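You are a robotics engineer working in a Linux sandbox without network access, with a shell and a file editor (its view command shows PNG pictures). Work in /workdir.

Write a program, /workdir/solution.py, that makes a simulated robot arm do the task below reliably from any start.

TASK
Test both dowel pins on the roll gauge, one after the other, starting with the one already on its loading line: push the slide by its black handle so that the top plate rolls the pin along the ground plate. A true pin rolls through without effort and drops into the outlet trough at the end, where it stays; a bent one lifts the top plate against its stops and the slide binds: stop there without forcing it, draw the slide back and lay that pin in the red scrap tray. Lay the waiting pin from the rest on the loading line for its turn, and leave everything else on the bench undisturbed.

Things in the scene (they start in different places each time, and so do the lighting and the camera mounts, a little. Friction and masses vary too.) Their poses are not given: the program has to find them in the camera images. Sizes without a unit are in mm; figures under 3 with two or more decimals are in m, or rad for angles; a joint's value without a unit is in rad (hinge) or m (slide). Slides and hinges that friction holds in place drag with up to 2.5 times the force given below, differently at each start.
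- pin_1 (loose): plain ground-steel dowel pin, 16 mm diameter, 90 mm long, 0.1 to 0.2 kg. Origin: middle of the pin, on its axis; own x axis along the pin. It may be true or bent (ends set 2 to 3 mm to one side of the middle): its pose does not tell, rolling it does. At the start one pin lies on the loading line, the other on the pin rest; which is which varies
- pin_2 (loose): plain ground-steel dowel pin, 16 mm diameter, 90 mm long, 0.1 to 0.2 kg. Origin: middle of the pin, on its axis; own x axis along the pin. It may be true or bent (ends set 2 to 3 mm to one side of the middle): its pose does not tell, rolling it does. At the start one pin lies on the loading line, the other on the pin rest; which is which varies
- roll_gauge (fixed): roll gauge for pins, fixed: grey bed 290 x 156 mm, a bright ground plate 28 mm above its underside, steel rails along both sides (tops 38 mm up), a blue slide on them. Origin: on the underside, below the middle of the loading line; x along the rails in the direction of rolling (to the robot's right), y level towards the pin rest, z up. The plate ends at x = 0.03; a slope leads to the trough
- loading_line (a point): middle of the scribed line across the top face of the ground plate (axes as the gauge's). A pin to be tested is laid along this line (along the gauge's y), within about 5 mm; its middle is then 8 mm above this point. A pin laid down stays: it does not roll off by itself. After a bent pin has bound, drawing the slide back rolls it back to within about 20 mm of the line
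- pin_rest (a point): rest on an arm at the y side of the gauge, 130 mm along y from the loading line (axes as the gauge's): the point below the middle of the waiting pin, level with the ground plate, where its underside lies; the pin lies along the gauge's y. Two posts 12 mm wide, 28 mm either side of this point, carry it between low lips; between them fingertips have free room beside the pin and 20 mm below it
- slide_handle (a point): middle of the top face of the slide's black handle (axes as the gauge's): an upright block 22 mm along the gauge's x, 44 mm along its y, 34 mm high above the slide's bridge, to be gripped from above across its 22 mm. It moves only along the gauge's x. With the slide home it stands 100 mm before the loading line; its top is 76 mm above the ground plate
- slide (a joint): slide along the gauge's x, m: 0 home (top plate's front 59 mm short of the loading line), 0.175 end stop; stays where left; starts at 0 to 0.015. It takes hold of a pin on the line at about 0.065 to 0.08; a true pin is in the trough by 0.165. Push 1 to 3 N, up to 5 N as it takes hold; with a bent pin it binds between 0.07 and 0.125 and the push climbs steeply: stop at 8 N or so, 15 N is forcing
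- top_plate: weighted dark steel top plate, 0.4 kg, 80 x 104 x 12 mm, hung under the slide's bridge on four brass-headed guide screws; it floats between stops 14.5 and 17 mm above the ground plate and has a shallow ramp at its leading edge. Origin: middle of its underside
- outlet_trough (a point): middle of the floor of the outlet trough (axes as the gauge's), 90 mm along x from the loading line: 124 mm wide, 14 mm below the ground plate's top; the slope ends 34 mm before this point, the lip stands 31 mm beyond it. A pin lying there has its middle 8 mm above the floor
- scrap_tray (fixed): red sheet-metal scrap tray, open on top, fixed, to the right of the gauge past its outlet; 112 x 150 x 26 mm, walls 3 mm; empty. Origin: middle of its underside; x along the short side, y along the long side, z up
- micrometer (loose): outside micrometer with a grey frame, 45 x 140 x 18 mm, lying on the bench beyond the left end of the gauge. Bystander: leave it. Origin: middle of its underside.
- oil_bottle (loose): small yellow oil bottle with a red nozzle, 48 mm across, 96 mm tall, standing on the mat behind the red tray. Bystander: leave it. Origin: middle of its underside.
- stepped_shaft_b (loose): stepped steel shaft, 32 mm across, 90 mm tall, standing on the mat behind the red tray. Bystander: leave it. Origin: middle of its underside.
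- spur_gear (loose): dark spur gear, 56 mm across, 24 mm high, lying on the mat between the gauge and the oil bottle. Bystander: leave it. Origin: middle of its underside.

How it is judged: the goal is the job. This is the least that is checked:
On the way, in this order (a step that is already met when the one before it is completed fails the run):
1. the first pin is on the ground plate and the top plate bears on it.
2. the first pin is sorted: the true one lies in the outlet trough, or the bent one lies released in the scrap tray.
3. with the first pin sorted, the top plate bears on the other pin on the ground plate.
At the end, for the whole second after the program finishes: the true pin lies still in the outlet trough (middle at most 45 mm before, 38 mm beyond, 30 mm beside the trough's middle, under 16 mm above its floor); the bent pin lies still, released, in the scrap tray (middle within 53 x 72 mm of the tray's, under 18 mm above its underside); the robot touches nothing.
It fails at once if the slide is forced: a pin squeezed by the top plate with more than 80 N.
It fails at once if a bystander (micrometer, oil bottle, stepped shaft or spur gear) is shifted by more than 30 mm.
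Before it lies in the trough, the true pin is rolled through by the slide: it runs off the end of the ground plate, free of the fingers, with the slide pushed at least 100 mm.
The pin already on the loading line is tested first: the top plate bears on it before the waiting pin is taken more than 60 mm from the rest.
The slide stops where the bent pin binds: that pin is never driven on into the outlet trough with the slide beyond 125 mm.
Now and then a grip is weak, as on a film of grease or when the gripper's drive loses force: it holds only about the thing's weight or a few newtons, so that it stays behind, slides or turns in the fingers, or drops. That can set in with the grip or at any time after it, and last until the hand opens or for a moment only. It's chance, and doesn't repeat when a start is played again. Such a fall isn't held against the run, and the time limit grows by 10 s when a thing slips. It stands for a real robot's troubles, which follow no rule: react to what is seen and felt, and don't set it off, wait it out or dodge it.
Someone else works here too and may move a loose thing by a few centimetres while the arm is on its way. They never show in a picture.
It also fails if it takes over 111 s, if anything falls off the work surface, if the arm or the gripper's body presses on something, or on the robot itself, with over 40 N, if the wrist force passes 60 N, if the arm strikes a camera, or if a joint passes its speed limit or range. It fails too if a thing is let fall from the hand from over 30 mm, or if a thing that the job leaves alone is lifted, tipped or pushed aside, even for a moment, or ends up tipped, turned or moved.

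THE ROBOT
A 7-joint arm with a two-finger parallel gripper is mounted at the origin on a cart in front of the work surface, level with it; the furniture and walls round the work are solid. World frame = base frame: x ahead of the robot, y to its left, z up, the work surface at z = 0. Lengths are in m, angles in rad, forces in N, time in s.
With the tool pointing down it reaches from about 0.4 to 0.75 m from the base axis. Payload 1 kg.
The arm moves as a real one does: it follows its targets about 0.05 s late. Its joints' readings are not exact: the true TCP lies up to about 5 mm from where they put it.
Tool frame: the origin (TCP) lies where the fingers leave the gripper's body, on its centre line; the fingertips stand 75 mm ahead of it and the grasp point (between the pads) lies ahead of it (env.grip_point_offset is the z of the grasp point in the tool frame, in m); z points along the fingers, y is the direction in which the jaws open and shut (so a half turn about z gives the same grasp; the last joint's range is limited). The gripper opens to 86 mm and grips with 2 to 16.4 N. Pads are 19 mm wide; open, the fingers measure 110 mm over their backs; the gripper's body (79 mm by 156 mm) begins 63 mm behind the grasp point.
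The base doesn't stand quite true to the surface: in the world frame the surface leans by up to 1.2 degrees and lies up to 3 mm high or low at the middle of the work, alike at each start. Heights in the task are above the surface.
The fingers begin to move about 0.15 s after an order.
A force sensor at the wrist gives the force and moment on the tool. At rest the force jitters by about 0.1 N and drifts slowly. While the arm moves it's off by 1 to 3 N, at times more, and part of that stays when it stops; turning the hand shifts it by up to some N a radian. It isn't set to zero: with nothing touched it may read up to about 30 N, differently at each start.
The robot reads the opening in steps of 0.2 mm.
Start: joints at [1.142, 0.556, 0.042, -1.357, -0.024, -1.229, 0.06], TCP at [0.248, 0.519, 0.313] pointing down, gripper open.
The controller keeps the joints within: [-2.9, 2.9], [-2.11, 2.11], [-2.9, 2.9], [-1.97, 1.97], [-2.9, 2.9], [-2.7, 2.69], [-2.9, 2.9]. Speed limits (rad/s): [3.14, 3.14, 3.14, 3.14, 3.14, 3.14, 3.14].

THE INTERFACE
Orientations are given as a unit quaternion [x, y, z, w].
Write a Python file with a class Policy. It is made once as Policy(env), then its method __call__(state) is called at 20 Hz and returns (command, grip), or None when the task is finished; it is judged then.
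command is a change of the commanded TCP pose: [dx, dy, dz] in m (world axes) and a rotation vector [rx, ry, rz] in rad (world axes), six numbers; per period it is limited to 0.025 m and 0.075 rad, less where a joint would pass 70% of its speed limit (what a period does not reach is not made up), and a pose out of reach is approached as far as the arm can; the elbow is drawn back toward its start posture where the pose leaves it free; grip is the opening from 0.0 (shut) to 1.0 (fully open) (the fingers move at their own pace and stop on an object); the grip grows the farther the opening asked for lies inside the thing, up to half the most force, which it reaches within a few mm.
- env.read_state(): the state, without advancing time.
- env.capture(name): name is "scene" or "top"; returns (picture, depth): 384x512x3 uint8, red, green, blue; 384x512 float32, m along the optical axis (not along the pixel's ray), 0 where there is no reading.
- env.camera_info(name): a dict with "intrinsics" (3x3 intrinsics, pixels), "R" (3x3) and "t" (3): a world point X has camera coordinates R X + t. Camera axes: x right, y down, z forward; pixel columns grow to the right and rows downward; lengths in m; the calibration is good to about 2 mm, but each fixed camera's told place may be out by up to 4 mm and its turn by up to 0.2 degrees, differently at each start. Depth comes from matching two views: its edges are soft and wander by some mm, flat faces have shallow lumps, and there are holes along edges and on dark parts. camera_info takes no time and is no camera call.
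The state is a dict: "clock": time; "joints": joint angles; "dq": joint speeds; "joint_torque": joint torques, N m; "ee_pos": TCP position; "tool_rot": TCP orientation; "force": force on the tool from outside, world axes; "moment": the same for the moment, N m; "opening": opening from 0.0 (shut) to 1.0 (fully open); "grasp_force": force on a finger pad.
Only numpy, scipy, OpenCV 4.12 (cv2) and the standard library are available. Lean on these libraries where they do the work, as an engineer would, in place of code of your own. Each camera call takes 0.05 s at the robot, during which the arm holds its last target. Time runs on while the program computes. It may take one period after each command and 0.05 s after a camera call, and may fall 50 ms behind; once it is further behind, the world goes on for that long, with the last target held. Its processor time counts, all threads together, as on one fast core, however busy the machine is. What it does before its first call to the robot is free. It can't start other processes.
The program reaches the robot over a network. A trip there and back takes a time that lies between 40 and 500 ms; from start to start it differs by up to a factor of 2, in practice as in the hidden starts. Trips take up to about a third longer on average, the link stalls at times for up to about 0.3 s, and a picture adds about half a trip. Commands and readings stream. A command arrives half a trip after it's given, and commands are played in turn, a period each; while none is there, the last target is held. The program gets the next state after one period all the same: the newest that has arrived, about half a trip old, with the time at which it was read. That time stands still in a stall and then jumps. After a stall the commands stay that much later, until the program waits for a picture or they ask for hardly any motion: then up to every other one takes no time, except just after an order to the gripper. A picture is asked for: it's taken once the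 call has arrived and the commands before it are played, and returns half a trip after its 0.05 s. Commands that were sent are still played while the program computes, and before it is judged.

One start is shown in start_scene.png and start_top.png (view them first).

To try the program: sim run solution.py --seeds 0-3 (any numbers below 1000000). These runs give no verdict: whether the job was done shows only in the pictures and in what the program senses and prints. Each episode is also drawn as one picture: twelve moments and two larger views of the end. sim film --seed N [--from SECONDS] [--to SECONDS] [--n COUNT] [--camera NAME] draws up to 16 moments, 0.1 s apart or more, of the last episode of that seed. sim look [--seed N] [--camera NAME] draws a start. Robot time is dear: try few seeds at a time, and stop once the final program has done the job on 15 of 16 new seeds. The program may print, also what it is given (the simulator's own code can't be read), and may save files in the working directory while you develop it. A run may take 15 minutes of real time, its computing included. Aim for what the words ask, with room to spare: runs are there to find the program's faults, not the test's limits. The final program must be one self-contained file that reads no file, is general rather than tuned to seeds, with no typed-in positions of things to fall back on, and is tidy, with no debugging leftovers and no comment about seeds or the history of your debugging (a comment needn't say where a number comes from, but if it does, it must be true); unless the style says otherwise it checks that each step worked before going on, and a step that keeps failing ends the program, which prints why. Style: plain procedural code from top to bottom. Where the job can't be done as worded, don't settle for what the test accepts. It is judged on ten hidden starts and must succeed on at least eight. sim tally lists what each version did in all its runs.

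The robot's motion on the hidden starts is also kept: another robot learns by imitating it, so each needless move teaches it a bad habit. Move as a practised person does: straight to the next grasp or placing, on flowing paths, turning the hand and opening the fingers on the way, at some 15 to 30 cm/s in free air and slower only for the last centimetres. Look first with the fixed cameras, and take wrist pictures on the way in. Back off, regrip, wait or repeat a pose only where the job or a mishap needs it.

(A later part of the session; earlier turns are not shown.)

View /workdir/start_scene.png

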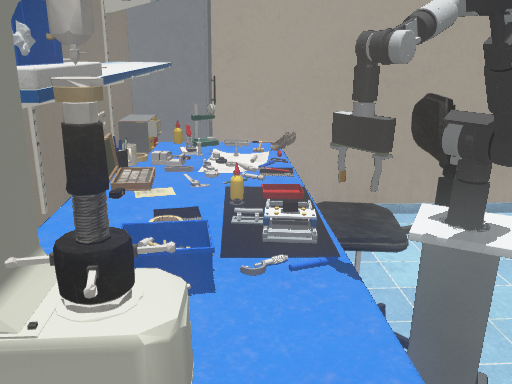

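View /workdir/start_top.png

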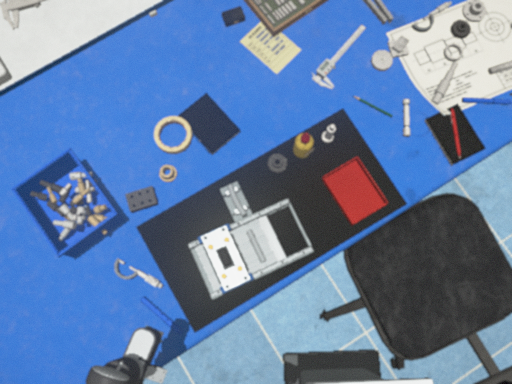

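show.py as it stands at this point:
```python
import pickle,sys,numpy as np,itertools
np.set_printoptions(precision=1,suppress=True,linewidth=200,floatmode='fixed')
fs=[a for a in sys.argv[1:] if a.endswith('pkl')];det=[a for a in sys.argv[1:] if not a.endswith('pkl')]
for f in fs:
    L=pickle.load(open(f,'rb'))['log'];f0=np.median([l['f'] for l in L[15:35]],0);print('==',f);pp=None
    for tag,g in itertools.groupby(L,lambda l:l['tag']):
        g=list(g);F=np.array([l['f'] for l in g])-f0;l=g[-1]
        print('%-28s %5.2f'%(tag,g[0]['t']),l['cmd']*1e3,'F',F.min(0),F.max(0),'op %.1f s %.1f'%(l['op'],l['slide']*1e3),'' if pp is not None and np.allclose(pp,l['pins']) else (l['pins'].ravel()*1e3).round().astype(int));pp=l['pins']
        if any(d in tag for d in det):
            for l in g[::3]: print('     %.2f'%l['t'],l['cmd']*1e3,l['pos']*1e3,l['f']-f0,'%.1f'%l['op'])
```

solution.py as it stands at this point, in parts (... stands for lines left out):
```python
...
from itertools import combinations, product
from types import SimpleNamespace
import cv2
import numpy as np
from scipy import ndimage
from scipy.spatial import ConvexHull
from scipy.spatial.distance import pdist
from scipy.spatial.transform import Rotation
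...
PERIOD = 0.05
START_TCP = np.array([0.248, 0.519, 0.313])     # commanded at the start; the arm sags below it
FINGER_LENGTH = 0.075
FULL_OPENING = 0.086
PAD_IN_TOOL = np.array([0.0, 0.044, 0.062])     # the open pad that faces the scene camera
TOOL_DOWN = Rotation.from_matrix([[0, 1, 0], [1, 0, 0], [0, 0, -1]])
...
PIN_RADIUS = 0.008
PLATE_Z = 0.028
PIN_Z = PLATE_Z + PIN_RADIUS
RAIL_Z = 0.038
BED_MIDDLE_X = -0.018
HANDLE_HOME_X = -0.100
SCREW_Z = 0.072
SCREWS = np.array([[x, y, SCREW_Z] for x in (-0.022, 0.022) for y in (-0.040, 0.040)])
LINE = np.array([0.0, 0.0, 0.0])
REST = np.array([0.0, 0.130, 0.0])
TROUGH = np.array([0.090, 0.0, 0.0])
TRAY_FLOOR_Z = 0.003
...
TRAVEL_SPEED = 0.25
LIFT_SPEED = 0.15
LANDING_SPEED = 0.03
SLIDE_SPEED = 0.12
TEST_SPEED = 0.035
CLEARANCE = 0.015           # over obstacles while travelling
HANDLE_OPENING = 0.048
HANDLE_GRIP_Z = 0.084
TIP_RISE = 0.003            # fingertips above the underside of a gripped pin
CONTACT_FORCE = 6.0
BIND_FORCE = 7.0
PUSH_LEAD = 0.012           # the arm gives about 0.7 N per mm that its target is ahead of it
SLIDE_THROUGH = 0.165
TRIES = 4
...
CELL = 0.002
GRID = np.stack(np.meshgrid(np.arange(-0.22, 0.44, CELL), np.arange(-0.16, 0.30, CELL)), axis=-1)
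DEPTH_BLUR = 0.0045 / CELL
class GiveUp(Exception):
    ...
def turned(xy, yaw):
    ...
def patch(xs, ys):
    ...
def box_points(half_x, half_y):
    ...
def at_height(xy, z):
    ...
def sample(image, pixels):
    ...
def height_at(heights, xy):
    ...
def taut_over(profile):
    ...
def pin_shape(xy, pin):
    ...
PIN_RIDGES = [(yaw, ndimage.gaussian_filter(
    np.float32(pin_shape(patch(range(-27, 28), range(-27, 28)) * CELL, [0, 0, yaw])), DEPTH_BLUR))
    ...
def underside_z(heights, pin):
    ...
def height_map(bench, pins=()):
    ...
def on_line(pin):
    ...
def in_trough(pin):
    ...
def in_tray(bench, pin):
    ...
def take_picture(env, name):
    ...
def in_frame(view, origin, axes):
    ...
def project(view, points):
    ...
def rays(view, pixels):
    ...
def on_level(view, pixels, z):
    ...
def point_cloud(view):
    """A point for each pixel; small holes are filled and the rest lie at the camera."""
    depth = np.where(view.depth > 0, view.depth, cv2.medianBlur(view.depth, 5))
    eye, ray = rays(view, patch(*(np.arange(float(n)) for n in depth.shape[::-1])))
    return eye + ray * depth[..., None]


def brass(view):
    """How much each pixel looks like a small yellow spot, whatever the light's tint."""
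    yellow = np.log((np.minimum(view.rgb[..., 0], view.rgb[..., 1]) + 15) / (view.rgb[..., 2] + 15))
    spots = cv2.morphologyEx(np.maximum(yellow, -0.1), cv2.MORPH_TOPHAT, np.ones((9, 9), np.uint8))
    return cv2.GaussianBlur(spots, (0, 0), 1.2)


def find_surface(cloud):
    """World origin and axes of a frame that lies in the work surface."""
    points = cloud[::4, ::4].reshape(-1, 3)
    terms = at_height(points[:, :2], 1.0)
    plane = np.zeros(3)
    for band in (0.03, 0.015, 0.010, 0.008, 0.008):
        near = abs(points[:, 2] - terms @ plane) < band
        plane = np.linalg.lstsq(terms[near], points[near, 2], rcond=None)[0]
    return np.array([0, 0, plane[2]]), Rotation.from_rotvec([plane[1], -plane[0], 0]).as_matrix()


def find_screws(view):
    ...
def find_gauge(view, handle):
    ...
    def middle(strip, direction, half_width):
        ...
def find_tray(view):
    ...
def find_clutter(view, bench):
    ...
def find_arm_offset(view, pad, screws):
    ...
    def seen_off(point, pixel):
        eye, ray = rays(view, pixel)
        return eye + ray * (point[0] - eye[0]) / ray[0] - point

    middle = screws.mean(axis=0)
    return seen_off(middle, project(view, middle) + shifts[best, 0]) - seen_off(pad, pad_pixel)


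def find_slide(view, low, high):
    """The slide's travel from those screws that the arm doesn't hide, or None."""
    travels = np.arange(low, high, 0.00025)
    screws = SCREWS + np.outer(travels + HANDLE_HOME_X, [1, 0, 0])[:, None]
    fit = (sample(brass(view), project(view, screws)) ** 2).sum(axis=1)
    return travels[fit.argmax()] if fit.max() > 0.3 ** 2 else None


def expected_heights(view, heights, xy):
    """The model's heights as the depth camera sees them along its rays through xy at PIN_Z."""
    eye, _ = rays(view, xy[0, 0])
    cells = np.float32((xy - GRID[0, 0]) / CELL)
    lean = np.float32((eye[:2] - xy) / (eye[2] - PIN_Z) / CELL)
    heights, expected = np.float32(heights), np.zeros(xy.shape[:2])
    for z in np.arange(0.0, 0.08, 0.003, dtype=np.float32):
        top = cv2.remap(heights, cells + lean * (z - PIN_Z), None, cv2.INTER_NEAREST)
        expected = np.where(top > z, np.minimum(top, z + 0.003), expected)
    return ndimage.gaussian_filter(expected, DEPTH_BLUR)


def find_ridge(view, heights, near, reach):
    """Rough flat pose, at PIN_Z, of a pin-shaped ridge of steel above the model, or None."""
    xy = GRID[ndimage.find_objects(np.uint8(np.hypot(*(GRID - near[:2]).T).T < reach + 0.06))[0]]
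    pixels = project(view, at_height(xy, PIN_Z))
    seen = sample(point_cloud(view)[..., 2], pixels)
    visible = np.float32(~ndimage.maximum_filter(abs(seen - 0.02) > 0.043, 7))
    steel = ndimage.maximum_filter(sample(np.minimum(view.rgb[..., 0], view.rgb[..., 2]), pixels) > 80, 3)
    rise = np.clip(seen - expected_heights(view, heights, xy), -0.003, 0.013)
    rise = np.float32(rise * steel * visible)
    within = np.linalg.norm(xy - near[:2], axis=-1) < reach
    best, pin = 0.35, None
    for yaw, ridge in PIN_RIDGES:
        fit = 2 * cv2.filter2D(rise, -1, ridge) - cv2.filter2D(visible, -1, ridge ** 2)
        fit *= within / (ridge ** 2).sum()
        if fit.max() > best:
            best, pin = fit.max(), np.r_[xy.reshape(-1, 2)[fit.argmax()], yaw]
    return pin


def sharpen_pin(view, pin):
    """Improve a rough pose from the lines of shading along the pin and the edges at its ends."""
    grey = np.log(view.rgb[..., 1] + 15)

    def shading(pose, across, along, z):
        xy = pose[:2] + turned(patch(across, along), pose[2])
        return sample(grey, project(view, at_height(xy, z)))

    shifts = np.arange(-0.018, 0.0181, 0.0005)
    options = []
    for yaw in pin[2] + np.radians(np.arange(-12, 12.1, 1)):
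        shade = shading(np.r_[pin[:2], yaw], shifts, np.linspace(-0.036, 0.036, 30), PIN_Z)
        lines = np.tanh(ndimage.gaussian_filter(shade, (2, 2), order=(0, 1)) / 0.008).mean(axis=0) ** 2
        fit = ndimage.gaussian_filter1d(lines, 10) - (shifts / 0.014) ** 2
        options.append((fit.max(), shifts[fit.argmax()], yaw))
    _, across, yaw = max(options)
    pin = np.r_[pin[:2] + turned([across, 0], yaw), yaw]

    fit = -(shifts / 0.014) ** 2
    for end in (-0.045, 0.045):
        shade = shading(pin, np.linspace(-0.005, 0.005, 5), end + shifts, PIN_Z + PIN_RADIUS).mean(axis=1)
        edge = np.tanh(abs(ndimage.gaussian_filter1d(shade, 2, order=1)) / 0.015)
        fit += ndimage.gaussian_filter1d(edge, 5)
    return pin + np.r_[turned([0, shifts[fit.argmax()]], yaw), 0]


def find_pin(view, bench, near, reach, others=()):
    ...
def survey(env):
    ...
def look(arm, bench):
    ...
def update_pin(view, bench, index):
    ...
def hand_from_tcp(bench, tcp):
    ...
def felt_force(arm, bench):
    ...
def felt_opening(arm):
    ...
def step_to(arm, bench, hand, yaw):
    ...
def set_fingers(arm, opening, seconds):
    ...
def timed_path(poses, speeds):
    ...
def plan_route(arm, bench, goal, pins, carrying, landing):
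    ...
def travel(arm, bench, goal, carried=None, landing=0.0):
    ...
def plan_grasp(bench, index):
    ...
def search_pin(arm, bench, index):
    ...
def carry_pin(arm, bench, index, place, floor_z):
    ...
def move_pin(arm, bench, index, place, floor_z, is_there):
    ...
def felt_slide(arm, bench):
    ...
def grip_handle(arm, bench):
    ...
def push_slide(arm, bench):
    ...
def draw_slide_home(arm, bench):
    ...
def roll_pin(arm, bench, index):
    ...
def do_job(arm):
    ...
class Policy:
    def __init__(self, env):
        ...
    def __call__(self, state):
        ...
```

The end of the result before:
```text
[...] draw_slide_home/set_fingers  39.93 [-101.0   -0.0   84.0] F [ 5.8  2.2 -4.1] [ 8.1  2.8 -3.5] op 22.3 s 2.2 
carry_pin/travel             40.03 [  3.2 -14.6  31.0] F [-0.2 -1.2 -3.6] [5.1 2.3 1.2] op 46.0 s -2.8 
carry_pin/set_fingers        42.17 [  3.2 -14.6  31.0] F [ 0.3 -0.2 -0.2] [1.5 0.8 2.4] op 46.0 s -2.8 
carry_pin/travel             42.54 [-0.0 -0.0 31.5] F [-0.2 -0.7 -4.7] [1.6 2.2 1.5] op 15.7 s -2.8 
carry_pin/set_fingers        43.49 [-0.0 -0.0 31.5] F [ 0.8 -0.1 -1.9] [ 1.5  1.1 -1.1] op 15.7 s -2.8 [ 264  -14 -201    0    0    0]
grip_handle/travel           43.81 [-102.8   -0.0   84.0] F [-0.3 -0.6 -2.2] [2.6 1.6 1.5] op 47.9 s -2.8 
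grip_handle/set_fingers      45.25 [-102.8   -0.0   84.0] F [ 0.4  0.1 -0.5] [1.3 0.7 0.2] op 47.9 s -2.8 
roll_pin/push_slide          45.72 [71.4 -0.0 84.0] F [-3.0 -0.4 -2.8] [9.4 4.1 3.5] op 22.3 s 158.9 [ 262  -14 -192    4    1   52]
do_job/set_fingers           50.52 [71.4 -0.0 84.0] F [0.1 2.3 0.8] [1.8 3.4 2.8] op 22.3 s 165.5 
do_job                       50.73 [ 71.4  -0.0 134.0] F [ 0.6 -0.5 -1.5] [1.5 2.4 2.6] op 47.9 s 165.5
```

```bash
cd /workdir; cat > rect.py <<'E'
import pickle,sys,numpy as np,cv2,solution as S
from types import SimpleNamespace as N
def view(p,b): return S.in_frame(N(rgb=p[1].astype(np.float32),depth=p[2],K=p[3]['intrinsics'],R=p[3]['R'],t=p[3]['t']),b.origin,b.axes)
if __name__=='__main__':
  r=[]
  for f in sys.argv[1:]:
    f,ks=f.split(':');d=pickle.load(open(f,'rb'));b=d['b']
    for k in map(int,ks.split(',')):
        v=view(d['pics'][k],b);xy=S.patch(np.arange(-180,180)*.0008,np.arange(230,-130,-1)*.0008);uv=np.float32(S.project(v,S.at_height(xy,.036)))
        a=cv2.remap(d['pics'][k][1],uv,None,2)[...,::-1].copy();z=S.sample(S.point_cloud(v)[...,2],uv)
        z=cv2.applyColorMap(np.clip(z/.07*255,0,255).astype(np.uint8),cv2.COLORMAP_TURBO)
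        cv2.putText(a,f[-8:-4]+':%d'%k,(5,20),0,.6,(0,255,0));r.append(np.hstack([a,z]))
  if len(r)%2: r.append(r[0]*0)
  cv2.imwrite('a.png',np.vstack([np.hstack(r[i:i+2]) for i in range(0,len(r),2)]))
E
python3 rect.py data/r_15430592.pkl:2,3,4,5,8,10,12,14 data/r_15411543.pkl:2,4; python3 show.py data/r_15387502.pkl push_slide | head -75
```

View /workdir/a.png

```text
== data/r_15387502.pkl
grip_handle/travel            0.00 [-94.3  -0.0  84.0] F [-2.9 -1.2 -0.7] [1.3 1.4 1.7] op 47.9 s 5.7 [ -3  -3   0  -1 135 -35]
grip_handle/set_fingers       2.89 [-94.3  -0.0  84.0] F [-0.4 -1.5 -0.6] [ 0.1 -0.6  0.4] op 47.9 s 5.7 
roll_pin/push_slide           3.35 [71.3 -0.0 84.0] F [ -4.4  -7.1 -14.4] [4.5 3.4 0.2] op 22.3 s 163.9 [ -3  -4   0   0 134 -17]
     3.35 [-102.5   -0.0   84.0] [-103.8   -0.2   83.4] [ 0.1 -1.2  0.2] 47.7
     4.15 [-91.3  -0.0  84.0] [-101.5   -0.2   83.0] [ 4.5  1.6 -6.5] 22.3
     4.30 [-73.3   0.0  84.0] [-101.5   -0.2   83.0] [ 4.4  1.5 -6.7] 22.3
     4.46 [-55.3  -0.0  84.0] [-101.0   -0.3   83.0] [ 0.9  1.9 -6.2] 22.3
     4.59 [-43.3  -0.0  84.0] [-92.0  -0.4  83.1] [-4.4  2.0 -8.0] 22.5
     4.74 [-42.5   0.0  84.0] [-67.8  -0.4  83.2] [-1.0  3.1 -9.7] 22.3
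     4.90 [-40.5  -0.0  84.0] [-48.1  -0.6  83.2] [ -0.8   2.8 -12.9] 22.3
     5.05 [-35.3  -0.0  84.0] [-42.6  -0.6  83.3] [ -1.3   2.9 -14.1] 22.3
     5.21 [-31.3  -0.0  84.0] [-42.5  -0.9  83.7] [ -0.8   2.4 -13.6] 22.3
     5.33 [-30.4  -0.0  84.0] [-42.2  -0.9  83.7] [ -2.7   2.2 -13.7] 22.3
     5.50 [-26.0  -0.0  84.0] [-34.2  -1.0  84.0] [ -0.9   1.3 -13.9] 22.3
     5.63 [-20.8  -0.0  84.0] [-29.7  -1.1  84.1] [ -0.9   1.2 -13.9] 22.3
     5.78 [-18.0  -0.0  84.0] [-29.6  -1.1  84.1] [ -0.8   0.3 -13.7] 22.3
     5.96 [-15.6   0.0  84.0] [-26.1  -1.1  84.1] [ -2.8  -0.9 -13.2] 22.3
     6.09 [-10.3  -0.0  84.0] [-20.1  -1.1  84.1] [ -2.1  -0.7 -12.9] 22.3
     6.24 [-5.9 -0.0 84.0] [-16.9  -1.1  84.1] [ -1.6  -1.7 -12.9] 22.3
     6.38 [-4.7 -0.0 84.0] [-16.3  -1.1  84.1] [ -3.2  -2.7 -12.3] 22.3
     6.53 [-0.4 -0.0 84.0] [-9.7 -1.1 84.2] [ -1.8  -2.6 -12.5] 22.3
     6.68 [ 4.9 -0.0 84.0] [-3.9 -1.2 84.2] [ -1.0  -3.4 -12.4] 22.3
     6.85 [ 8.0 -0.0 84.0] [-3.5 -1.1 84.2] [ -1.4  -3.9 -11.8] 22.3
     6.99 [10.0  0.0 84.0] [-0.9 -1.1 84.2] [ -2.4  -4.6 -11.3] 22.3
     7.15 [15.2 -0.0 84.0] [ 6.8 -1.2 84.2] [ -1.8  -5.3 -11.2] 22.3
     7.28 [20.1 -0.0 84.0] [ 9.5 -1.2 84.2] [ -1.0  -5.9 -11.2] 22.3
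     7.44 [21.5 -0.0 84.0] [ 9.9 -1.2 84.2] [ -2.4  -7.0 -10.3] 22.3
     7.59 [24.5 -0.0 84.0] [15.6 -1.2 84.2] [ -1.6  -6.5 -11.1] 22.3
     7.74 [29.7 -0.0 84.0] [20.9 -1.2 84.2] [ -1.1  -6.3 -10.2] 22.3
     7.88 [33.4 -0.0 84.0] [22.0 -1.2 84.2] [-1.3 -6.5 -9.9] 22.3
     8.05 [35.3  0.0 84.0] [24.3 -1.2 84.2] [-3.0 -7.1 -9.0] 22.3
     8.18 [42.9 -0.0 84.0] [30.4 -1.2 84.2] [ -1.3  -6.3 -10.0] 22.3
     8.34 [58.9 -0.0 84.0] [34.9 -1.3 84.2] [ -0.2  -6.4 -10.5] 22.3
     8.50 [69.2  0.0 84.0] [36.0 -1.3 84.2] [-1.5 -6.8 -9.7] 22.3
     8.62 [71.3 -0.0 84.0] [41.6 -1.3 84.2] [-2.2 -6.5 -9.3] 22.3
     8.78 [71.3 -0.0 84.0] [58.0 -1.5 84.3] [ -1.5  -5.0 -12.2] 22.3
do_job/draw_slide_home        8.86 [-101.0   -0.0   84.0] F [ -1.6 -11.9 -13.9] [ 4.1 -4.0 -0.2] op 22.3 s 167.0 
draw_slide_home/set_fingers  10.33 [-101.0   -0.0   84.0] F [  2.1  -5.2 -11.3] [  2.3  -5.2 -10.7] op 22.3 s 167.0 
carry_pin/travel             10.43 [ -1.1 134.0  31.0] F [-1.6 -5.4 -9.4] [2.3 0.3 1.6] op 46.0 s -1.5 [115  -1   0  -1 134 -17]
carry_pin/set_fingers        13.15 [ -1.1 134.0  31.0] F [-0.7 -1.2 -0.2] [ 0.5 -0.3  0.4] op 46.0 s -1.5 
carry_pin/travel             13.53 [ 0.0  0.0 31.5] F [-1.0 -2.5 -3.2] [0.4 1.2 0.4] op 15.9 s -1.5 
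carry_pin/set_fingers        14.94 [ 0.0  0.0 31.5] F [ 0.0 -2.1 -2.3] [ 0.3  0.6 -1.2] op 15.9 s -1.5 [115  -1   0   0   0   0]
grip_handle/travel           15.23 [-101.5   -0.0   84.0] F [-1.6 -2.0 -2.4] [ 1.7 -0.2  0.9] op 47.9 s -1.5 
grip_handle/set_fingers      16.67 [-101.5   -0.0   84.0] F [-0.4 -1.2 -0.8] [ 0.9 -0.6  0.3] op 47.9 s -1.5 
roll_pin/push_slide          17.16 [-0.6 -0.0 84.0] F [-6.1 -4.1 -0.5] [ 2.2 -0.2 14.6] op 22.5 s 87.5 [115  -1   0   0  -2  17]
     17.16 [-100.3   -0.0   84.0] [-100.4    0.1   84.5] [ 0.0 -0.9  0.1] 46.8
     17.88 [-89.0  -0.0  84.0] [-101.2   -0.0   84.4] [ 0.2 -0.8 -0.5] 22.3
     18.01 [-71.0   0.0  84.0] [-101.2   -0.0   84.4] [ 0.2 -0.5 -0.5] 22.3
     18.18 [-53.0  -0.0  84.0] [-100.2   -0.1   84.3] [-3.8 -1.3  6.1] 22.3
     18.33 [-41.0  -0.0  84.0] [-81.9   0.1  84.2] [-1.2 -2.4 12.5] 22.3
     18.46 [-40.2   0.0  84.0] [-68.2   0.1  84.2] [-1.3 -3.6 12.6] 22.3
     18.65 [-39.5  -0.0  84.0] [-57.6   0.2  84.1] [-4.1 -3.1 12.3] 22.5
     18.76 [-36.0  -0.0  84.0] [-41.7   0.2  84.1] [ 2.1 -2.9 12.3] 22.3
     18.93 [-31.6   0.0  84.0] [-42.7   0.2  84.0] [ 0.5 -3.1 12.9] 22.3
     19.05 [-30.6  -0.0  84.0] [-42.7   0.2  84.0] [ 0.2 -2.8 12.4] 22.5
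     19.23 [-29.7  -0.0  84.0] [-41.3   0.3  83.9] [-1.8 -3.4 13.6] 22.5
     19.40 [-24.9  -0.0  84.0] [-34.5   0.3  84.0] [-0.1 -2.9 12.5] 22.5
     19.55 [-22.7  -0.0  84.0] [-34.4   0.3  84.0] [-1.0 -3.1 12.6] 22.5
     19.70 [-21.9  -0.0  84.0] [-34.2   0.3  83.9] [-1.6 -3.4 12.9] 22.5
     19.77 [-21.1  -0.0  84.0] [-32.7   0.3  83.9] [-1.8 -3.5 12.6] 22.5
     19.98 [-16.3   0.0  84.0] [-26.6   0.3  83.9] [-0.3 -3.5 12.9] 22.5
     20.15 [-14.8  -0.0  84.0] [-26.6   0.3  83.9] [-1.2 -3.7 13.0] 22.5
     20.26 [-14.0  -0.0  84.0] [-26.5   0.3  83.9] [-1.9 -3.7 13.5] 22.5
     20.43 [-12.4  -0.0  84.0] [-23.5   0.4  83.8] [-3.3 -2.9 13.0] 22.5
     20.56 [-9.2 -0.0 84.0] [-20.6   0.4  83.7] [-1.7 -3.6 13.3] 22.5
     20.75 [-8.4 -0.0 84.0] [-20.5   0.4  83.7] [-2.4 -3.6 13.7] 22.5
     20.84 [-7.6 -0.0 84.0] [-20.2   0.4  83.7] [-2.9 -3.7 13.9] 22.5
     21.05 [-4.5 -0.0 84.0] [-15.0   0.4  83.6] [-2.0 -3.5 14.0] 22.5
     21.19 [-2.9 -0.0 84.0] [-14.6   0.4  83.6] [-2.6 -3.5 13.8] 22.5
     21.34 [-2.1 -0.0 84.0] [-14.4   0.4  83.6] [-3.2 -3.7 13.7] 22.5
     21.46 [-1.4 -0.0 84.0] [-13.5   0.5  83.6] [-5.3 -4.0 14.3] 22.5
     21.57 [-0.6 -0.0 84.0] [-12.5   0.6  83.4] [-6.0 -3.8 13.5] 22.5
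do_job/draw_slide_home       21.66 [-101.0   -0.0   84.0] F [-7.4 -4.0 -4.9] [ 2.7  5.3 14.0] op 22.3 s 87.5 
draw_slide_home/set_fingers  23.29 [-101.0   -0.0   84.0] F [ 1.4  4.1 -5.0] [ 1.8  4.8 -4.4] op 22.3 s 87.5
```

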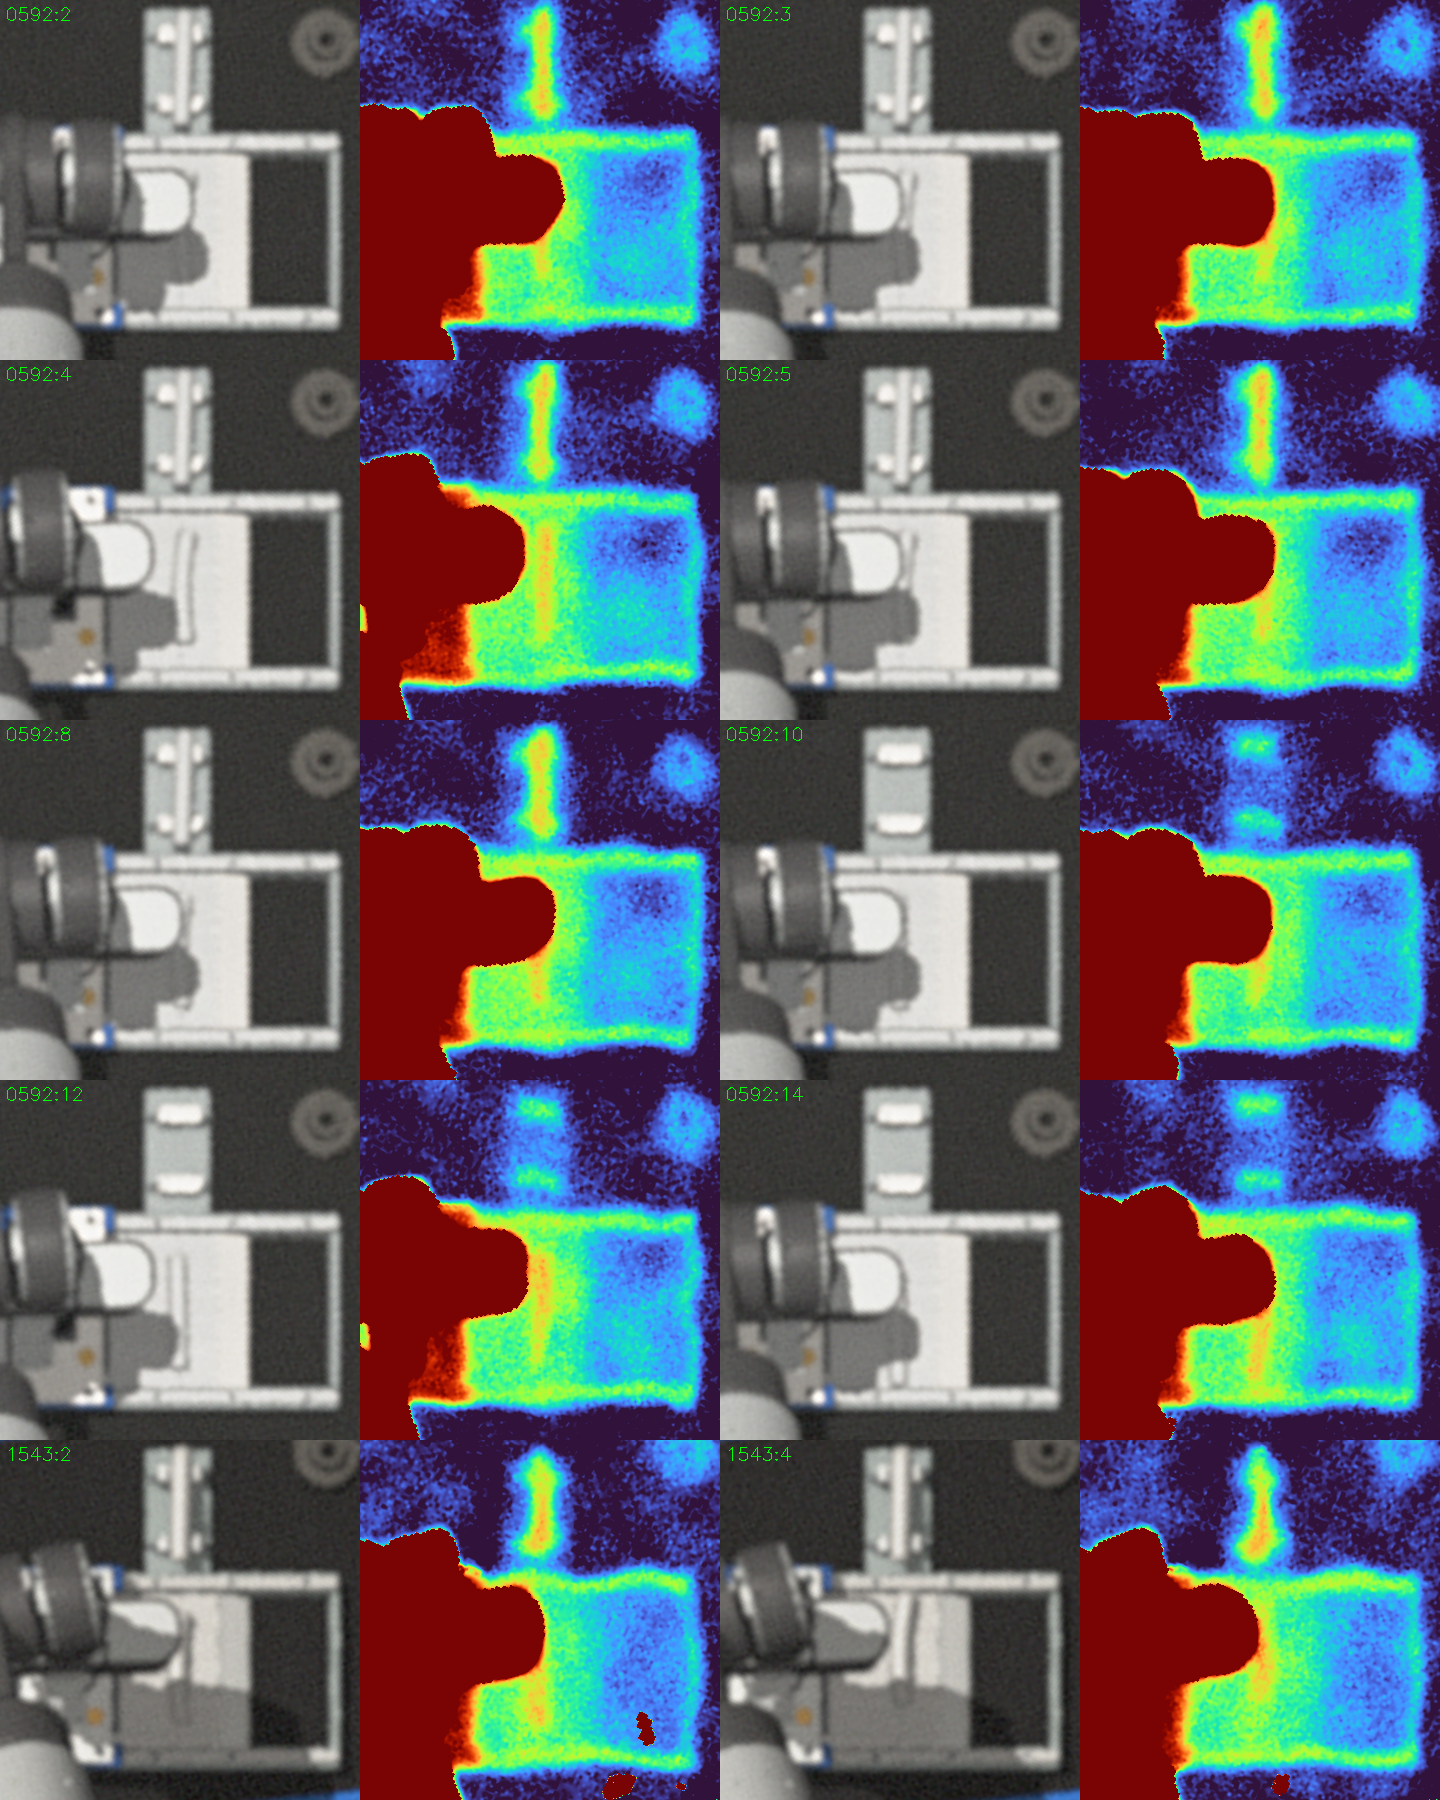

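```bash
cd /workdir; python3 - <<'E'
s=open('solution.py').read()
def between(a,b,new):
    global s
    i=s.index(a);j=s.index(b,i);s=s[:i]+new+s[j:]
def rep(a,b):
    global s
    assert a in s,a
    s=s.replace(a,b)
between("def find_slide(","def expected_heights(",'''def find_slide(view, low, high):
    """The slide's travel from those screws that the arm doesn't hide, or None."""
    travels = np.arange(low, high, 0.00025)
    pixels = project(view, SCREWS + np.outer(travels + HANDLE_HOME_X, [1, 0, 0])[:, None])
    fit = np.clip(sample(brass(view), pixels) - 0.1, 0, None).sum(axis=1)
    return travels[fit.argmax()] if fit.max() > 0.1 else None


''')
between("def brass(","def find_surface(",'''def brass(view):
    """How much each pixel looks like a small yellow spot, whatever the light's tint."""
    yellow = np.log((np.minimum(view.rgb[..., 0], view.rgb[..., 1]) + 15) / (view.rgb[..., 2] + 15))
    spots = cv2.morphologyEx(np.maximum(yellow, -0.1), cv2.MORPH_TOPHAT, np.ones((9, 9), np.uint8))
    return cv2.GaussianBlur(spots, (0, 0), 1.2)


''')
between("def find_ridge(","def sharpen_pin(",'''def steel_above_model(view, heights, xy):
    """How far steel-grey things stand proud of the model at xy, and where the view is clear."""
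    pixels = project(view, at_height(xy, PIN_Z))
    seen = sample(point_cloud(view)[..., 2], pixels)
    clear = ~ndimage.maximum_filter(abs(seen - 0.02) > 0.043, 5)
    steel = sample(np.minimum(view.rgb[..., 0], view.rgb[..., 2]), pixels) > 80
    rise = np.clip(seen - expected_heights(view, heights, xy), -0.006, 0.013)
    return np.float32(rise * ndimage.maximum_filter(steel, 3) * clear), np.float32(clear)


def find_pin_x(view, bench):
    """Where a pin lies across the ground plate, or None.

    With the hand at the handle only the near third of that pin shows, which tells no more than x.
    """
    xs = np.arange(-0.044, 0.046, CELL)
    rise, clear = steel_above_model(view, height_map(bench), patch(xs, np.arange(-0.036, 0.036, CELL)))
    profile = rise.sum(axis=0) / np.maximum(clear.sum(axis=0), 3)
    ridge = ndimage.gaussian_filter1d(profile, 1.5) - ndimage.gaussian_filter1d(profile, 8)
    ridge[abs(xs) > 0.030] = 0
    return xs[ridge.argmax()] if ridge.max() > 0.0025 else None


def find_ridge(view, heights, near, reach):
    """Rough flat pose, at PIN_Z, of a pin-shaped ridge that is mostly in view, or None."""
    distance = np.linalg.norm(GRID - near[:2], axis=-1)
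    area = ndimage.find_objects(np.uint8(distance < reach + 0.06))[0]
    rise, clear = steel_above_model(view, heights, GRID[area])
    best, pin = 0.3, None
    for yaw, ridge in PIN_RIDGES:
        whole = (ridge ** 2).sum()
        in_view = cv2.filter2D(clear, -1, ridge ** 2) / whole
        fit = 2 * cv2.filter2D(rise, -1, ridge) / whole - in_view
        fit *= (distance[area] < reach) & (in_view > 0.65)
        if fit.max() > best:
            best, pin = fit.max(), np.r_[GRID[area].reshape(-1, 2)[fit.argmax()], yaw]
    return pin


''')
open('solution.py','w').write(s)
E
cat > off3.py <<'E'
from rect import *
import glob
np.set_printoptions(precision=1,suppress=True,linewidth=200)
src=open('solution.py').read().replace("return xs[ridge.argmax()] if ridge.max() > 0.0025 else None","return np.array([xs[ridge.argmax()],ridge.max()])*1e3").replace("    return pin\n\n\ndef sharpen","    print('%.2f'%best,end=' ');return pin\n\n\ndef sharpen")
exec(src,S.__dict__)
for f in sys.argv[1:]:
    d=pickle.load(open(f,'rb'));b=d['b'];print(f)
    for k,p in enumerate(d['pics']):
        if p[0]!='top': continue
        v=view(p,b);s=S.find_slide(v,-.015,.18);b.slide=s or 0
        br=S.sample(S.brass(v),S.project(v,S.SCREWS+[b.slide-.1,0,0]))
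        q=S.find_pin(v,b,S.LINE,.04)
        print(k,'%.1f'%(b.slide*1e3),br*100,S.find_pin_x(v,b),None if q is None else q*1e3)
E
python3 off3.py data/r_*.pkl; sim tally
```

```text
data/r_15377602.pkl
0.94 1 10.8 [30.7 34.3 32.8 33.2] [6.  6.3] [ 6.5 -2.5  0. ]
0.82 2 8.5 [14.   1.7 35.8  0.7] [2.  5.8] [ 5.6 -2.5 17.5]
1.04 3 -0.7 [15.9  2.  37.5  1. ] [2.  5.8] [ 2.1 -2.  17.5]
0.30 4 -0.2 [33.1 33.8 34.3 31.7] [-10.    0.6] None
1.15 5 -0.7 [21.8  2.3 37.6  0.7] [2.  6.4] [ 2.6 -1.  17.5]
data/r_15387502.pkl
0.69 1 6.3 [33.  33.4 32.9 32.1] [0.  6.5] [-3.  -3.5  0. ]
0.66 2 -1.5 [25.   3.6 32.9  2.1] [-2.   6.3] [-3.5 -4.   0. ]
0.30 3 -1.5 [24.9  3.2 32.8  2.6] [-12.    0.6] None
0.70 4 -1.5 [23.2  3.4 32.3  1.9] [2.  6.8] [ 0.1 -2.  17.5]
0.68 5 -1.5 [25.   2.8 33.1  2.5] [0.  6.4] [-1.5 -1.   0. ]
data/r_15411543.pkl
1.27 1 11.3 [35.7 36.5 36.9 36.9] [0.  5.9] [ 0.5  0.5 17.5]
0.68 2 9.5 [ 3.   3.5 33.1  2.6] [-2.   5.8] [  1. -17.   0.]
0.80 3 1.0 [ 2.1  3.3 32.2  2.1] [-2.   5.8] [1. 0. 0.]
0.76 4 1.0 [ 2.7  2.9 33.   3.8] [2.  4.9] [  5.1  14.4 -34.9]
0.52 5 1.0 [ 2.8  2.9 31.5  2. ] [2.  5.4] [  5.   15.8 -52.4]
0.92 6 1.0 [ 2.7  4.6 33.   3.3] [0.  5.2] [ 4.4  1.  17.5]
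0.80 7 1.0 [ 3.   2.5 33.   2.3] [0.  7.1] [ 3.4  1.1 17.5]
0.30 8 1.0 [37.7 35.8 36.7 35.9] [-14.    0.8] None
0.73 9 1.0 [ 3.   2.4 32.8  3.4] [-2.   6.8] [ 0.9 -2.4 17.5]
data/r_15430592.pkl
1.19 1 8.8 [32.5 33.5 32.5 32.1] [2.  5.8] [  4.5   3.  -17.5]
0.30 2 0.0 [2.3 2.6 1.7 2.2] [2.  6.5] None
0.30 3 2.5 [ 3.3  1.9 22.9  2.5] [4.  5.6] None
1.16 4 -0.2 [ 1.6  2.3 28.6  1.7] [4.  6.3] [  2.9   5.  -34.9]
0.30 5 2.5 [ 3.2  2.7 23.4  2.5] [2. 6.] None
0.36 6 2.5 [ 2.7  2.6 23.5  1.6] [2.  5.9] [  9.6 -15.7  78.5]
0.30 7 2.5 [ 3.9  2.5 23.2  1.9] [-2.   5.3] [  8.6  -3.6 -52.4]
0.41 8 2.5 [ 2.8  2.7 22.4  2.1] [-2.   5.7] [   4.7   -2.5 -209.4]
0.30 9 1.0 [33.7 31.2 32.  34.3] [18.   1.5] None
0.30 10 2.5 [ 3.4  2.4 22.   2.4] [-2.   5.7] None
0.30 11 2.5 [ 2.7  2.5 23.2  2.5] [-2.   6.2] None
1.02 12 -0.2 [ 2.5  2.1 30.   1.3] [0.  6.1] [-0.3 13.5 34.9]
0.56 13 2.5 [ 4.   2.4 24.9  2. ] [0.  6.2] [  4.  -19.8  52.4]
0.73 14 2.5 [ 2.5  2.3 22.5  2.6] [0. 6.] [  3.5 -19.3  52.4]
0.48 15 2.5 [ 3.1  2.9 23.5  2.4] [0.  5.5] [  7.   -1.1 -52.4]
version 1, probe.py: 6 runs, on seeds 0-5; peak wrist force 1 N, highest fall 0 mm, largest shift of a thing to be left alone 0 mm
version 2, exp1.py: 2 runs, on seeds 2-3; peak wrist force 17 N, highest fall 0 mm, largest shift of a thing to be left alone 0 mm
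version 3, dev.py: 4 runs, on seeds 0-3; peak wrist force 16 N, highest fall 1 mm, largest shift of a thing to be left alone 0 mm
The program as it stands hasn't run.
```

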